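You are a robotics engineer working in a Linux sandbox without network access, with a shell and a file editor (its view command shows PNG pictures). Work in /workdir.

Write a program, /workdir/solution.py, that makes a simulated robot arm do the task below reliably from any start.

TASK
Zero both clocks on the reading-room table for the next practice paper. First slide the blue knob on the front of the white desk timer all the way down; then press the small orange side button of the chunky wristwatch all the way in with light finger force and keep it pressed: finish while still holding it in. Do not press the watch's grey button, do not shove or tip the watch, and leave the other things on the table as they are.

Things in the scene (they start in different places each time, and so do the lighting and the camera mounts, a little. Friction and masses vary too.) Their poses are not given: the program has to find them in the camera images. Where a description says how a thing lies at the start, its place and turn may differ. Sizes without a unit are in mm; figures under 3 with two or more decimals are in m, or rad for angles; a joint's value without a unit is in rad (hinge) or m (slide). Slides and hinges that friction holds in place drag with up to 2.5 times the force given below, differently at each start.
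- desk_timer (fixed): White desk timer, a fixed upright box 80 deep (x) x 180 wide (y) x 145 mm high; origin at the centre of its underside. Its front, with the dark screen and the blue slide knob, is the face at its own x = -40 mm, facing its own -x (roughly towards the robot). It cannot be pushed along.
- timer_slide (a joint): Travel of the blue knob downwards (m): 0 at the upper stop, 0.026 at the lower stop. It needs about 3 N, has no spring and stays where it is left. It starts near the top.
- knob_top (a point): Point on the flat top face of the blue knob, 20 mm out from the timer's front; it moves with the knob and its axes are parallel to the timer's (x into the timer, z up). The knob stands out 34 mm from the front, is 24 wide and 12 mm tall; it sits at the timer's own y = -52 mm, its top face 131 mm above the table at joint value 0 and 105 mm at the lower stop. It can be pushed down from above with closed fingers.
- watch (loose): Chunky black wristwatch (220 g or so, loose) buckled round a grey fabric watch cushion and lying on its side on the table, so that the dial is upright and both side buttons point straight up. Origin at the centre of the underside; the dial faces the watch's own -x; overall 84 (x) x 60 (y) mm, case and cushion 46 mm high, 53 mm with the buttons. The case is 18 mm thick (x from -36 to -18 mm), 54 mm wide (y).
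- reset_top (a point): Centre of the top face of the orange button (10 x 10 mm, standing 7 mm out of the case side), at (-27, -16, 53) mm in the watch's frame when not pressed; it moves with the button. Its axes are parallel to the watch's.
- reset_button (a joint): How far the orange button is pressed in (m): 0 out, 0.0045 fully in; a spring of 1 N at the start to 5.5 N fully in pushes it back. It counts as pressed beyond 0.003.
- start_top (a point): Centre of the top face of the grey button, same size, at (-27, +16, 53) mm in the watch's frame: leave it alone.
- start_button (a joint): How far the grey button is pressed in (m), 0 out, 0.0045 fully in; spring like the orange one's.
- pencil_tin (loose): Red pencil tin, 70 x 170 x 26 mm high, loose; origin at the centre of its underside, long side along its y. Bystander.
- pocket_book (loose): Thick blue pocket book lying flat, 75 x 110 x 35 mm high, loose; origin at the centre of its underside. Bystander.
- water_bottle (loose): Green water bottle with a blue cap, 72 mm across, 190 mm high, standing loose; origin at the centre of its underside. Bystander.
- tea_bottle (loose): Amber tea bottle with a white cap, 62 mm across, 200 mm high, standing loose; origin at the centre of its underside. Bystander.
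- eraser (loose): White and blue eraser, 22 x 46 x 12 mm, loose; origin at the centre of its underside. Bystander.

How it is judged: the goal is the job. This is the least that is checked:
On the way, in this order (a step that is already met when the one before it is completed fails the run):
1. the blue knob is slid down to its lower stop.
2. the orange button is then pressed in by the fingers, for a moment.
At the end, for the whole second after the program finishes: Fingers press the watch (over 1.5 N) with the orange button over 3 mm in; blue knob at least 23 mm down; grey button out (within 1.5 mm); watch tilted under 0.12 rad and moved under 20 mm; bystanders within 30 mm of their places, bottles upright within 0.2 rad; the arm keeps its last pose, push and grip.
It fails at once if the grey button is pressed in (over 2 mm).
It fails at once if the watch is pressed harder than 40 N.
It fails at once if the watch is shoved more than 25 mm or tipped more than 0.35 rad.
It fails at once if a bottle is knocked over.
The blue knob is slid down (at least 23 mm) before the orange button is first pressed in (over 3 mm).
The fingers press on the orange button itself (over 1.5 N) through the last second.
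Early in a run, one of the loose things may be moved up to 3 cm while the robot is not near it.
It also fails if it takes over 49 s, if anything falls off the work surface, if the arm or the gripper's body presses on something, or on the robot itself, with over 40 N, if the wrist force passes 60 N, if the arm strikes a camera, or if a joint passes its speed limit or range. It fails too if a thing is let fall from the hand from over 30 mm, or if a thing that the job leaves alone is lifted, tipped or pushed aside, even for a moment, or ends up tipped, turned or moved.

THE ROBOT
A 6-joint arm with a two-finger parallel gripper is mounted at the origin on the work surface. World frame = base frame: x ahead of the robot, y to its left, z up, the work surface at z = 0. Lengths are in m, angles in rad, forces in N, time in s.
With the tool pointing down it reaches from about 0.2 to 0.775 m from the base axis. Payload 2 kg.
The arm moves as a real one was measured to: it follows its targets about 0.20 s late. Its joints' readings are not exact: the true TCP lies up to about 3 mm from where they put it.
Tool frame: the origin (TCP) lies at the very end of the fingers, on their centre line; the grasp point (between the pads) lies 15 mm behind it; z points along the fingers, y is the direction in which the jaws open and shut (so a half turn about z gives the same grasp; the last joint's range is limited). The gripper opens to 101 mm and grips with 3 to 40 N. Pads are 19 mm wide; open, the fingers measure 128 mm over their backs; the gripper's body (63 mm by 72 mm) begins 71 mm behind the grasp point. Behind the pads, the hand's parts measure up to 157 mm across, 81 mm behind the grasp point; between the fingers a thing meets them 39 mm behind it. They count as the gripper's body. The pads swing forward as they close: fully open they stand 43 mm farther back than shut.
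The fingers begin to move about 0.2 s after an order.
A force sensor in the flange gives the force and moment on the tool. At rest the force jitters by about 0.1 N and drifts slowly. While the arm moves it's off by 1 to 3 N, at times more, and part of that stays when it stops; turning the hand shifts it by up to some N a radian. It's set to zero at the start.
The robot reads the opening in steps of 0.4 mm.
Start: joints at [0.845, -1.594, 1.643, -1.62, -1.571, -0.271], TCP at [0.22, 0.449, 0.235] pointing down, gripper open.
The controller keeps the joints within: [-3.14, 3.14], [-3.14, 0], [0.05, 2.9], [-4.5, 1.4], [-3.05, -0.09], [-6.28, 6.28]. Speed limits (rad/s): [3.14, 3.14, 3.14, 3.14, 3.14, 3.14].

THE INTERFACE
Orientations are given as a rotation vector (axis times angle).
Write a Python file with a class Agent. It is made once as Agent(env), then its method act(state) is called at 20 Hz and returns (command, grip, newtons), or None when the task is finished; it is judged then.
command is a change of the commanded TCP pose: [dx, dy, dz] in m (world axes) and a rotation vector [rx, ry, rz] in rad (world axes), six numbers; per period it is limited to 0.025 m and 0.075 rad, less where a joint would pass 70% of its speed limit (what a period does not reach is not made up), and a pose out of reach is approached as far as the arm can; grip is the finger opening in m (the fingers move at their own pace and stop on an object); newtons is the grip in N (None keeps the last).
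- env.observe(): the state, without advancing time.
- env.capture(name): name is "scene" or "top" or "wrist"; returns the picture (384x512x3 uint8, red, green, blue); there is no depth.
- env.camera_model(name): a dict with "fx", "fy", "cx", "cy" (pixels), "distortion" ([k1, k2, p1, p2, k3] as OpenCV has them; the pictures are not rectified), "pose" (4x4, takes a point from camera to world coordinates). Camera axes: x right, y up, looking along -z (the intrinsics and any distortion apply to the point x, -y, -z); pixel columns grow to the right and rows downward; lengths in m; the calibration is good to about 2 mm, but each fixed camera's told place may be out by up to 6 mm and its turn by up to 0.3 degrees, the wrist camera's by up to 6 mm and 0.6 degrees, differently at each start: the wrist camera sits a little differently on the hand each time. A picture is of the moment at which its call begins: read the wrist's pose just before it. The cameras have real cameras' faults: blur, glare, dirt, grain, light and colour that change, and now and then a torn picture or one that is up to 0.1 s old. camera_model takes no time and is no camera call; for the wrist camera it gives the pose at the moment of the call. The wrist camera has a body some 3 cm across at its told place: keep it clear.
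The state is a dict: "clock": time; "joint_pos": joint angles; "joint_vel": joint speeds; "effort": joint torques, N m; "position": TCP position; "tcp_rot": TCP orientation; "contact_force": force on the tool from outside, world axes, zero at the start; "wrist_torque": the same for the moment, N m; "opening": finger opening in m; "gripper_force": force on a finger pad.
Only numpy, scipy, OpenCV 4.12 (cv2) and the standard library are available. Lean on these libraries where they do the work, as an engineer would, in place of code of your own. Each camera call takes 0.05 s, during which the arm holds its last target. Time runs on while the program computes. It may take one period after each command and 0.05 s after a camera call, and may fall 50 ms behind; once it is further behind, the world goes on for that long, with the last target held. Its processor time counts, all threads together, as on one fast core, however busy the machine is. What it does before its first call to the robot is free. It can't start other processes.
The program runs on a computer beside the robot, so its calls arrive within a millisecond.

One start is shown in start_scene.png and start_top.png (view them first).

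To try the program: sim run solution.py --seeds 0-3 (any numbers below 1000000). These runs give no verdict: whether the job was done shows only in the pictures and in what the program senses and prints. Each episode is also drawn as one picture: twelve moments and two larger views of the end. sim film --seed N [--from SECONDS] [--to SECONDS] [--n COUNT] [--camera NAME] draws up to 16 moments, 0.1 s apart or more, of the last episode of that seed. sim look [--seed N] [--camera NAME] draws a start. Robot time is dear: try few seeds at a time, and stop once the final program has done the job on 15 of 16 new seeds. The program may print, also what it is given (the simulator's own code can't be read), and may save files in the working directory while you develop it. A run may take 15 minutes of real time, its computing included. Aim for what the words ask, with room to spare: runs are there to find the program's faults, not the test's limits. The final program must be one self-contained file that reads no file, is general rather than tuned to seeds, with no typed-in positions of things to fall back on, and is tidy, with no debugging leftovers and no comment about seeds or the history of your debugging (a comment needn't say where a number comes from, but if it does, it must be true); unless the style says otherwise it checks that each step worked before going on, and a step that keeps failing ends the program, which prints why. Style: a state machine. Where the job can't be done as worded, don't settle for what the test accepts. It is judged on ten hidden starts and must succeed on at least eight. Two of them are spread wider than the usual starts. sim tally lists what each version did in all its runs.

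View /workdir/start_scene.png

View /workdir/start_top.png

```bash
cd /workdir; ls -la; sim --help; sim run --help; sim look --help; sim film --help; nproc; python3 -c "import cv2,scipy,numpy;print(cv2.__version__,scipy.__version__,numpy.__version__)"
```

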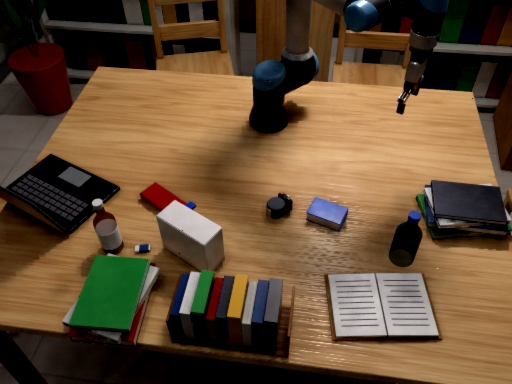

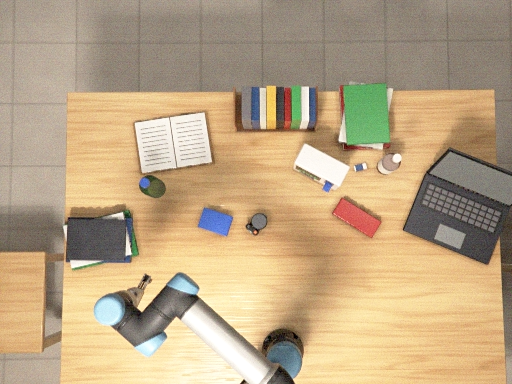

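```text
total 612
drwxr-xr-x  3 agent agent   4096 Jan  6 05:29 .
drwxr-xr-x 23 root  root    4096 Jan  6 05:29 ..
drwxr-xr-x  2 agent agent   4096 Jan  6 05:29 pics
-rw-r--r--  1 agent agent 237701 Jan  1  1970 start_scene.png
-rw-r--r--  1 agent agent 369730 Jan  1  1970 start_top.png
usage: sim [-h] {run,look,film,tally} ...

positional arguments:
  {run,look,film,tally}

options:
  -h, --help            show this help message and exit
usage: sim run [-h] [--seeds SEEDS] [--film] program

positional arguments:
  program

options:
  -h, --help     show this help message and exit
  --seeds SEEDS
  --film
usage: sim look [-h] [--seed SEED] [--camera CAMERA]

options:
  -h, --help       show this help message and exit
  --seed SEED
  --camera CAMERA
usage: sim film [-h] [--seed SEED] [--from START] [--to STOP] [--n N]
                [--camera CAMERA]

options:
  -h, --help       show this help message and exit
  --seed SEED
  --from START
  --to STOP
  --n N
  --camera CAMERA
4
4.12.0 1.16.1 2.3.5
```

```bash
cd /workdir; for s in 1 2 3; do sim look --seed $s --camera top; done; sim look --seed 1 --camera wrist; sim look --seed 1; ls pics; sim tally
```

```text
picture: /workdir/pics/look_1.png
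picture: /workdir/pics/look_2.png
picture: /workdir/pics/look_3.png
picture: /workdir/pics/look_4.png
picture: /workdir/pics/look_5.png
look_1.png
look_2.png
look_3.png
look_4.png
look_5.png
no runs yet
```

```bash
cd /workdir; python3 -c "
import cv2,numpy as np
im=[cv2.imread(f'pics/look_{i}.png') for i in range(1,6)]
print([i.shape for i in im])
im.append(im[0]*0)
cv2.imwrite('m.png',np.vstack([np.hstack(im[:3]),np.hstack(im[3:])]))"
```

View /workdir/m.png

```text
[(384, 512, 3), (384, 512, 3), (384, 512, 3), (384, 512, 3), (384, 512, 3)]
```

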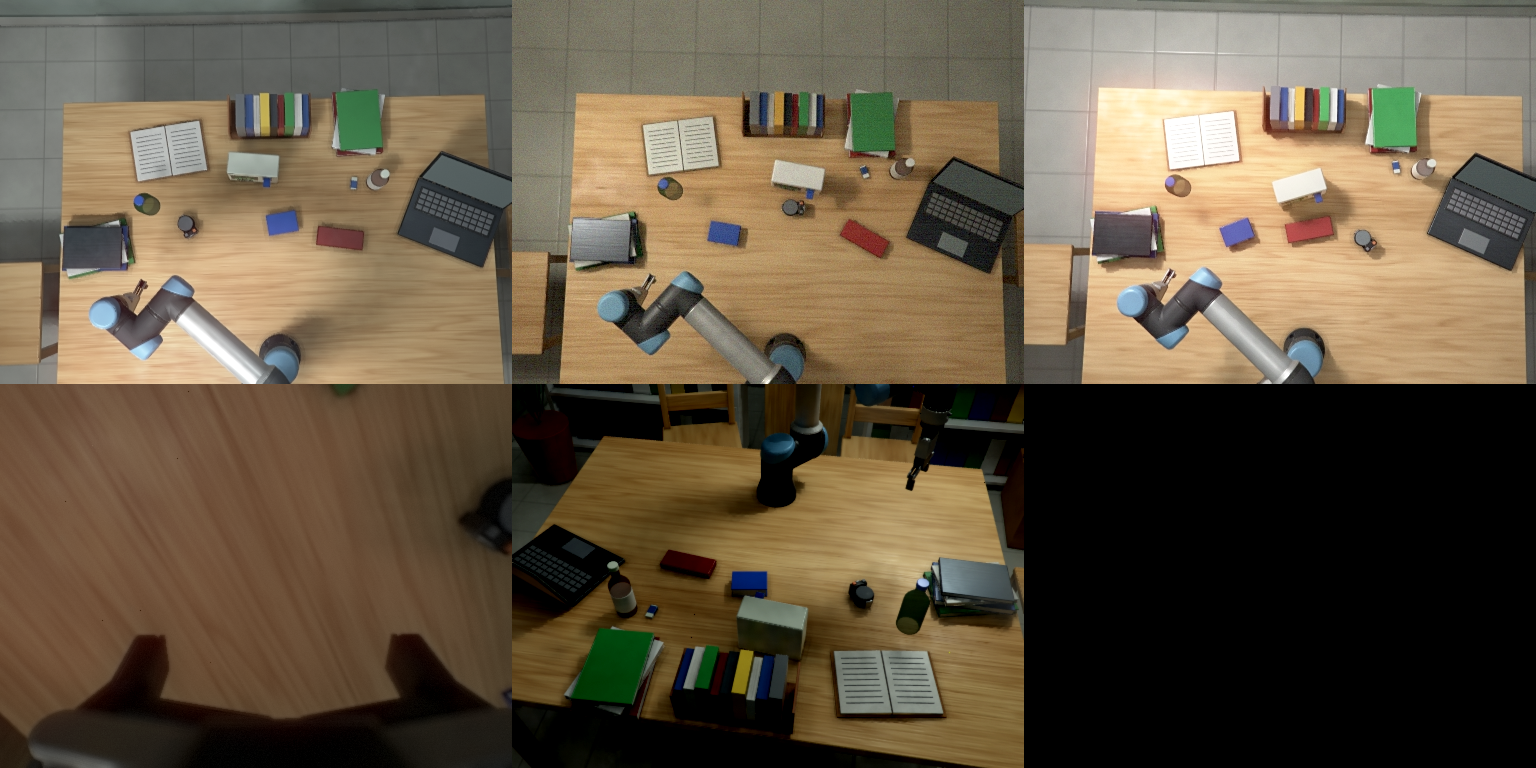

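```bash
cd /workdir; mkdir -p dev data; cat > dev/probe0.py <<'E'
import numpy as np, pickle, cv2
np.set_printoptions(precision=4,suppress=True)
class Agent:
    def __init__(s,env):
        s.env=env
    def act(s,st):
        print(st)
        for n in ("scene","top","wrist"):
            m=s.env.camera_model(n); print(n,m)
        return None
E
sim run dev/probe0.py --seeds 1
python3 -c "
import cv2,numpy as np
im=[cv2.imread(f) for f in ['start_top.png','pics/look_1.png','pics/look_2.png','pics/look_3.png']]
c=[cv2.resize(i[130:260,160:380],None,fx=3.5,fy=3.5,interpolation=cv2.INTER_CUBIC) for i in im]
cv2.imwrite('m.png',np.vstack([np.hstack(c[:2]),np.hstack(c[2:])]))"
```

View /workdir/m.png

```text
seed 1: ran (1.3 s)
  peaks (forces smoothed over 0.04 s; joint_speed as a share of its limit): {'wrist_N': 0.03, 'joint_speed': 0.0}
  printed:
    {'clock': 0.0, 'joint_pos': array([ 0.8447, -1.5939,  1.6434, -1.6203, -1.5708, -0.2713]), 'joint_vel': array([-0.0003, -0.    , -0.0008, -0.0001,  0.0014,  0.0011]), 'effort': array([  0.0471, -21.3081, -22.4897,  -2.4427,   0.0362,   0.0417]), 'position': array([0.2196, 0.4492, 0.235 ]), 'tcp_rot': array([2.6651, 1.6634, 0.    ]), 'contact_force': array([0., 0., 0.]), 'wrist_torque': array([0.0086, 0.0057, 0.0032]), 'gripper_force': 0.0, 'opening': 0.10075100000000001}
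    scene {'fx': 489.25866666666667, 'fy': 488.9173333333333, 'cx': 254.73199999999997, 'cy': 195.51066666666665, 'distortion': array([0., 0., 0., 0., 0.]), 'pose': array([[-0.1491, -0.7332,  0.6635,  1.4773],
           [ 0.9888, -0.1154,  0.0947,  0.1806],
           [ 0.0071,  0.6702,  0.7421,  1.1564],
           [ 0.    ,  0.    ,  0.    ,  1.    ]])}
    top {'fx': 529.7600000000001, 'fy': 529.7600000000001, 'cx': 269.65999999999997, 'cy': 205.58, 'distortion': array([0.0486, 0.    , 0.    , 0.    , 0.    ]), 'pose': array([[-0.0201,  0.9944, -0.1038,  0.3331],
           [-0.9998, -0.0205, -0.0024,  0.0323],
           [-0.0045,  0.1037,  0.9946,  1.9697],
           [ 0.    ,  0.    ,  0.    ,  1.    ]])}
    wrist {'fx': 344.65066666666667, 'fy': 345.1413333333333, 'cx': 255.5, 'cy': 191.5, 'distortion': array([-0.0606,  0.06  ,  0.    ,  0.    ,  0.    ]), 'pose': array([[ 0.898 ,  0.4019,  0.1792,  0.2472],
           [-0.4401,  0.8201,  0.3657,  0.5394],
           [ 0.    , -0.4072,  0.9133,  0.4085],
           [ 0.    ,  0.    ,  0.    ,  1.    ]])}
1 run
```

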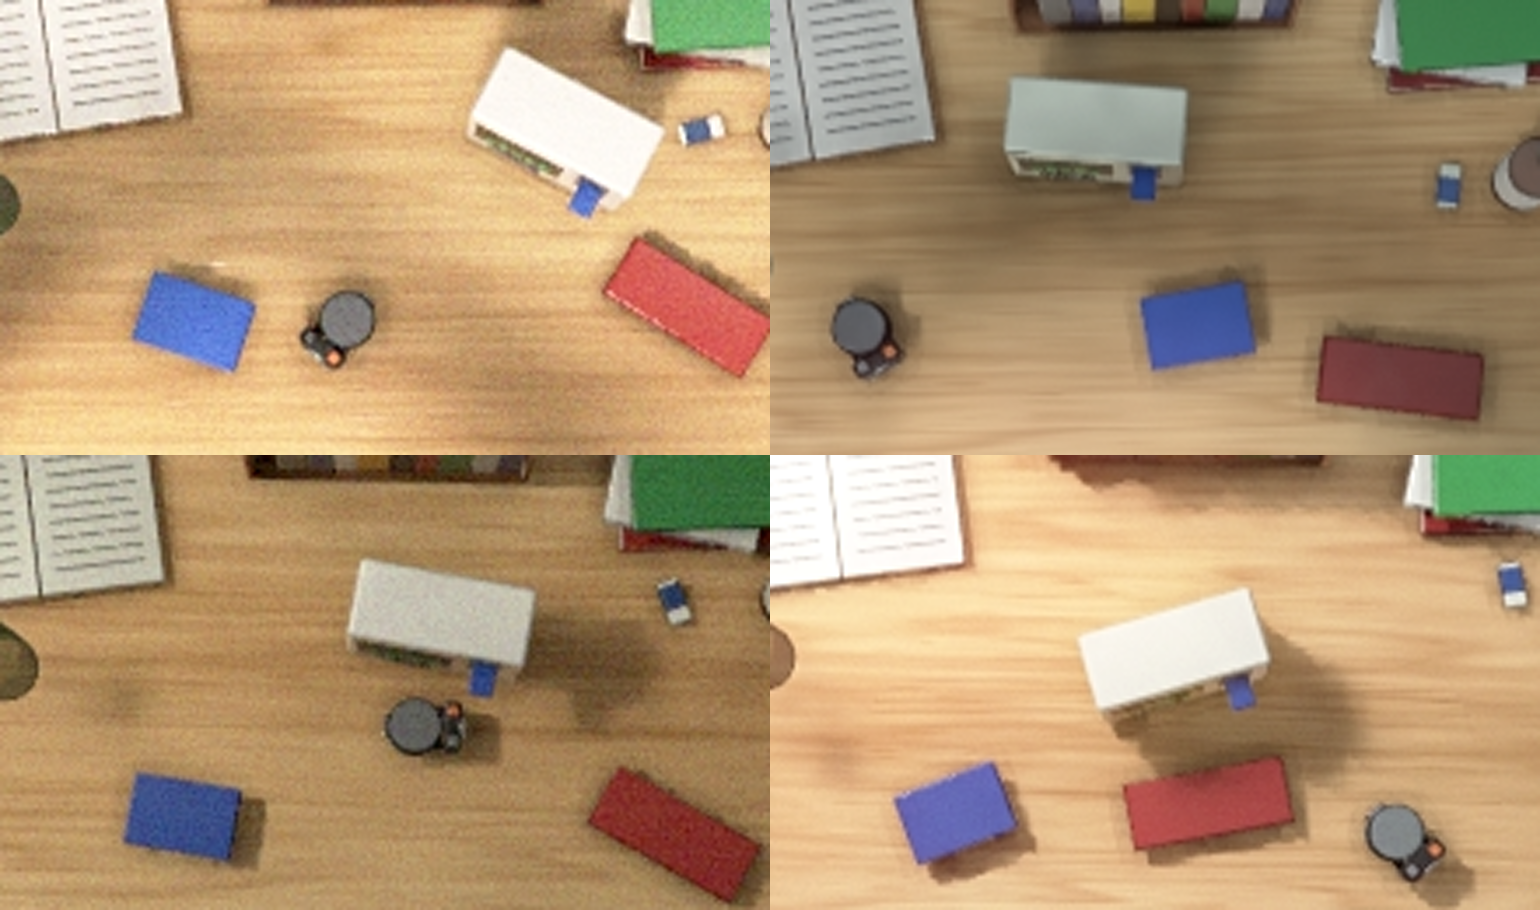

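```bash
cd /workdir; time (for s in $(seq 0 47); do f=$(sim look --seed $s --camera top | awk '{print $2}'); cp $f data/top_$s.png; done); python3 -c "
import cv2,numpy as np
im=[cv2.imread(f'data/top_{i}.png')[100:290,110:440] for i in range(48)]
for k in range(2):
  cv2.imwrite(f'm{k}.png',np.vstack([np.hstack(im[k*24+r*4:k*24+r*4+4]) for r in range(6)]))"
```

View /workdir/m0.png

View /workdir/m1.png

```text

real	1m30.497s
user	0m1.804s
sys	0m0.466s
```

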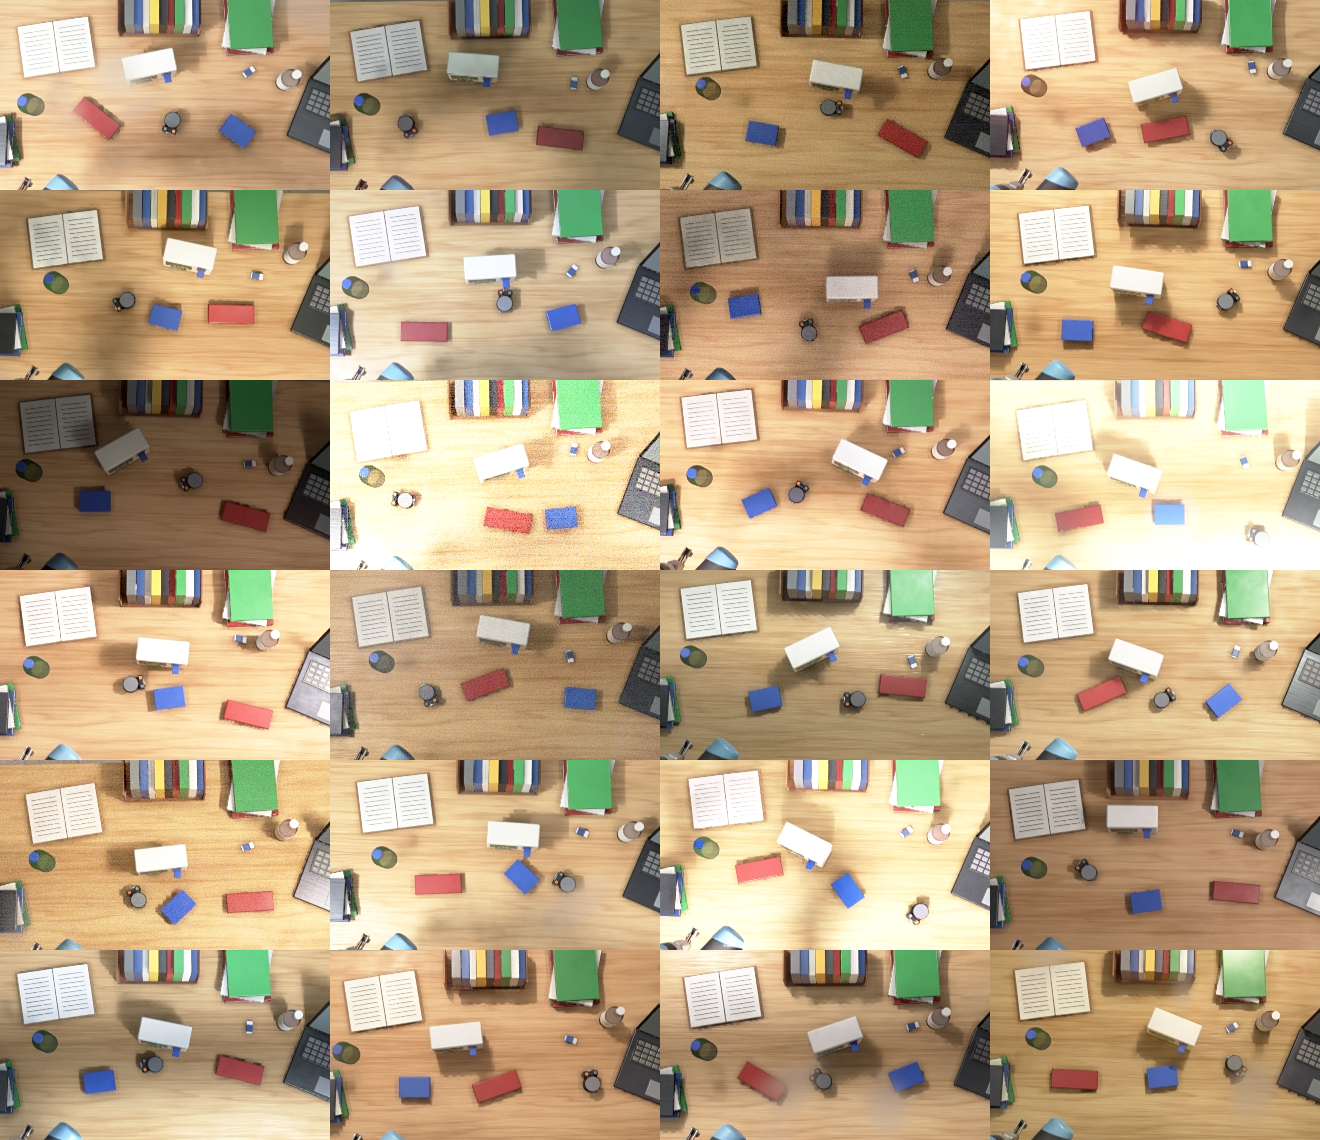

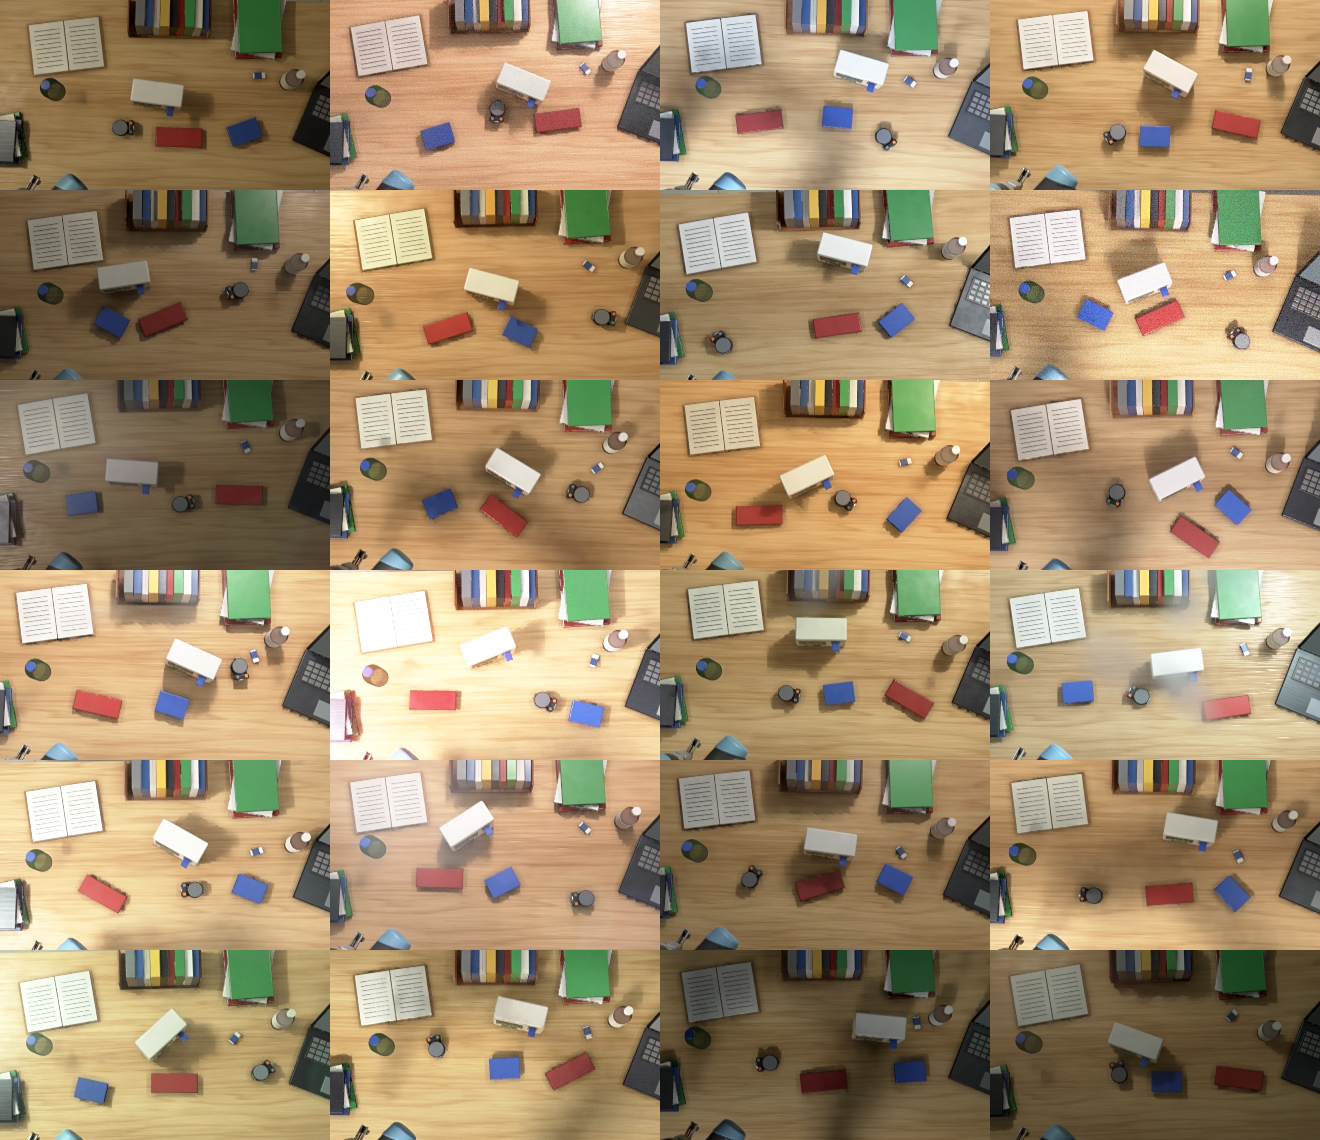

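```bash
cd /workdir; python3 -c "
import cv2,numpy as np
c=[cv2.resize(cv2.imread(f'data/top_{i}.png')[130:275,130:420],None,fx=2.6,fy=2.6,interpolation=cv2.INTER_CUBIC) for i in (8,9,11,5,32,47)]
cv2.imwrite('m.png',np.vstack([np.hstack(c[k:k+2]) for k in (0,2,4)]))"
for s in 8 9 11 5; do f=$(sim look --seed $s --camera scene | awk '{print $2}'); cp $f data/scene_$s.png;f=$(sim look --seed $s --camera wrist | awk '{print $2}'); cp $f data/wrist_$s.png; done
python3 -c "
import cv2,numpy as np
cv2.imwrite('m1.png',np.vstack([np.hstack([cv2.imread(f'data/{n}_{i}.png') for i in (8,9,11,5)]) for n in ('scene','wrist')]))"
```

View /workdir/m.png

View /workdir/m1.png

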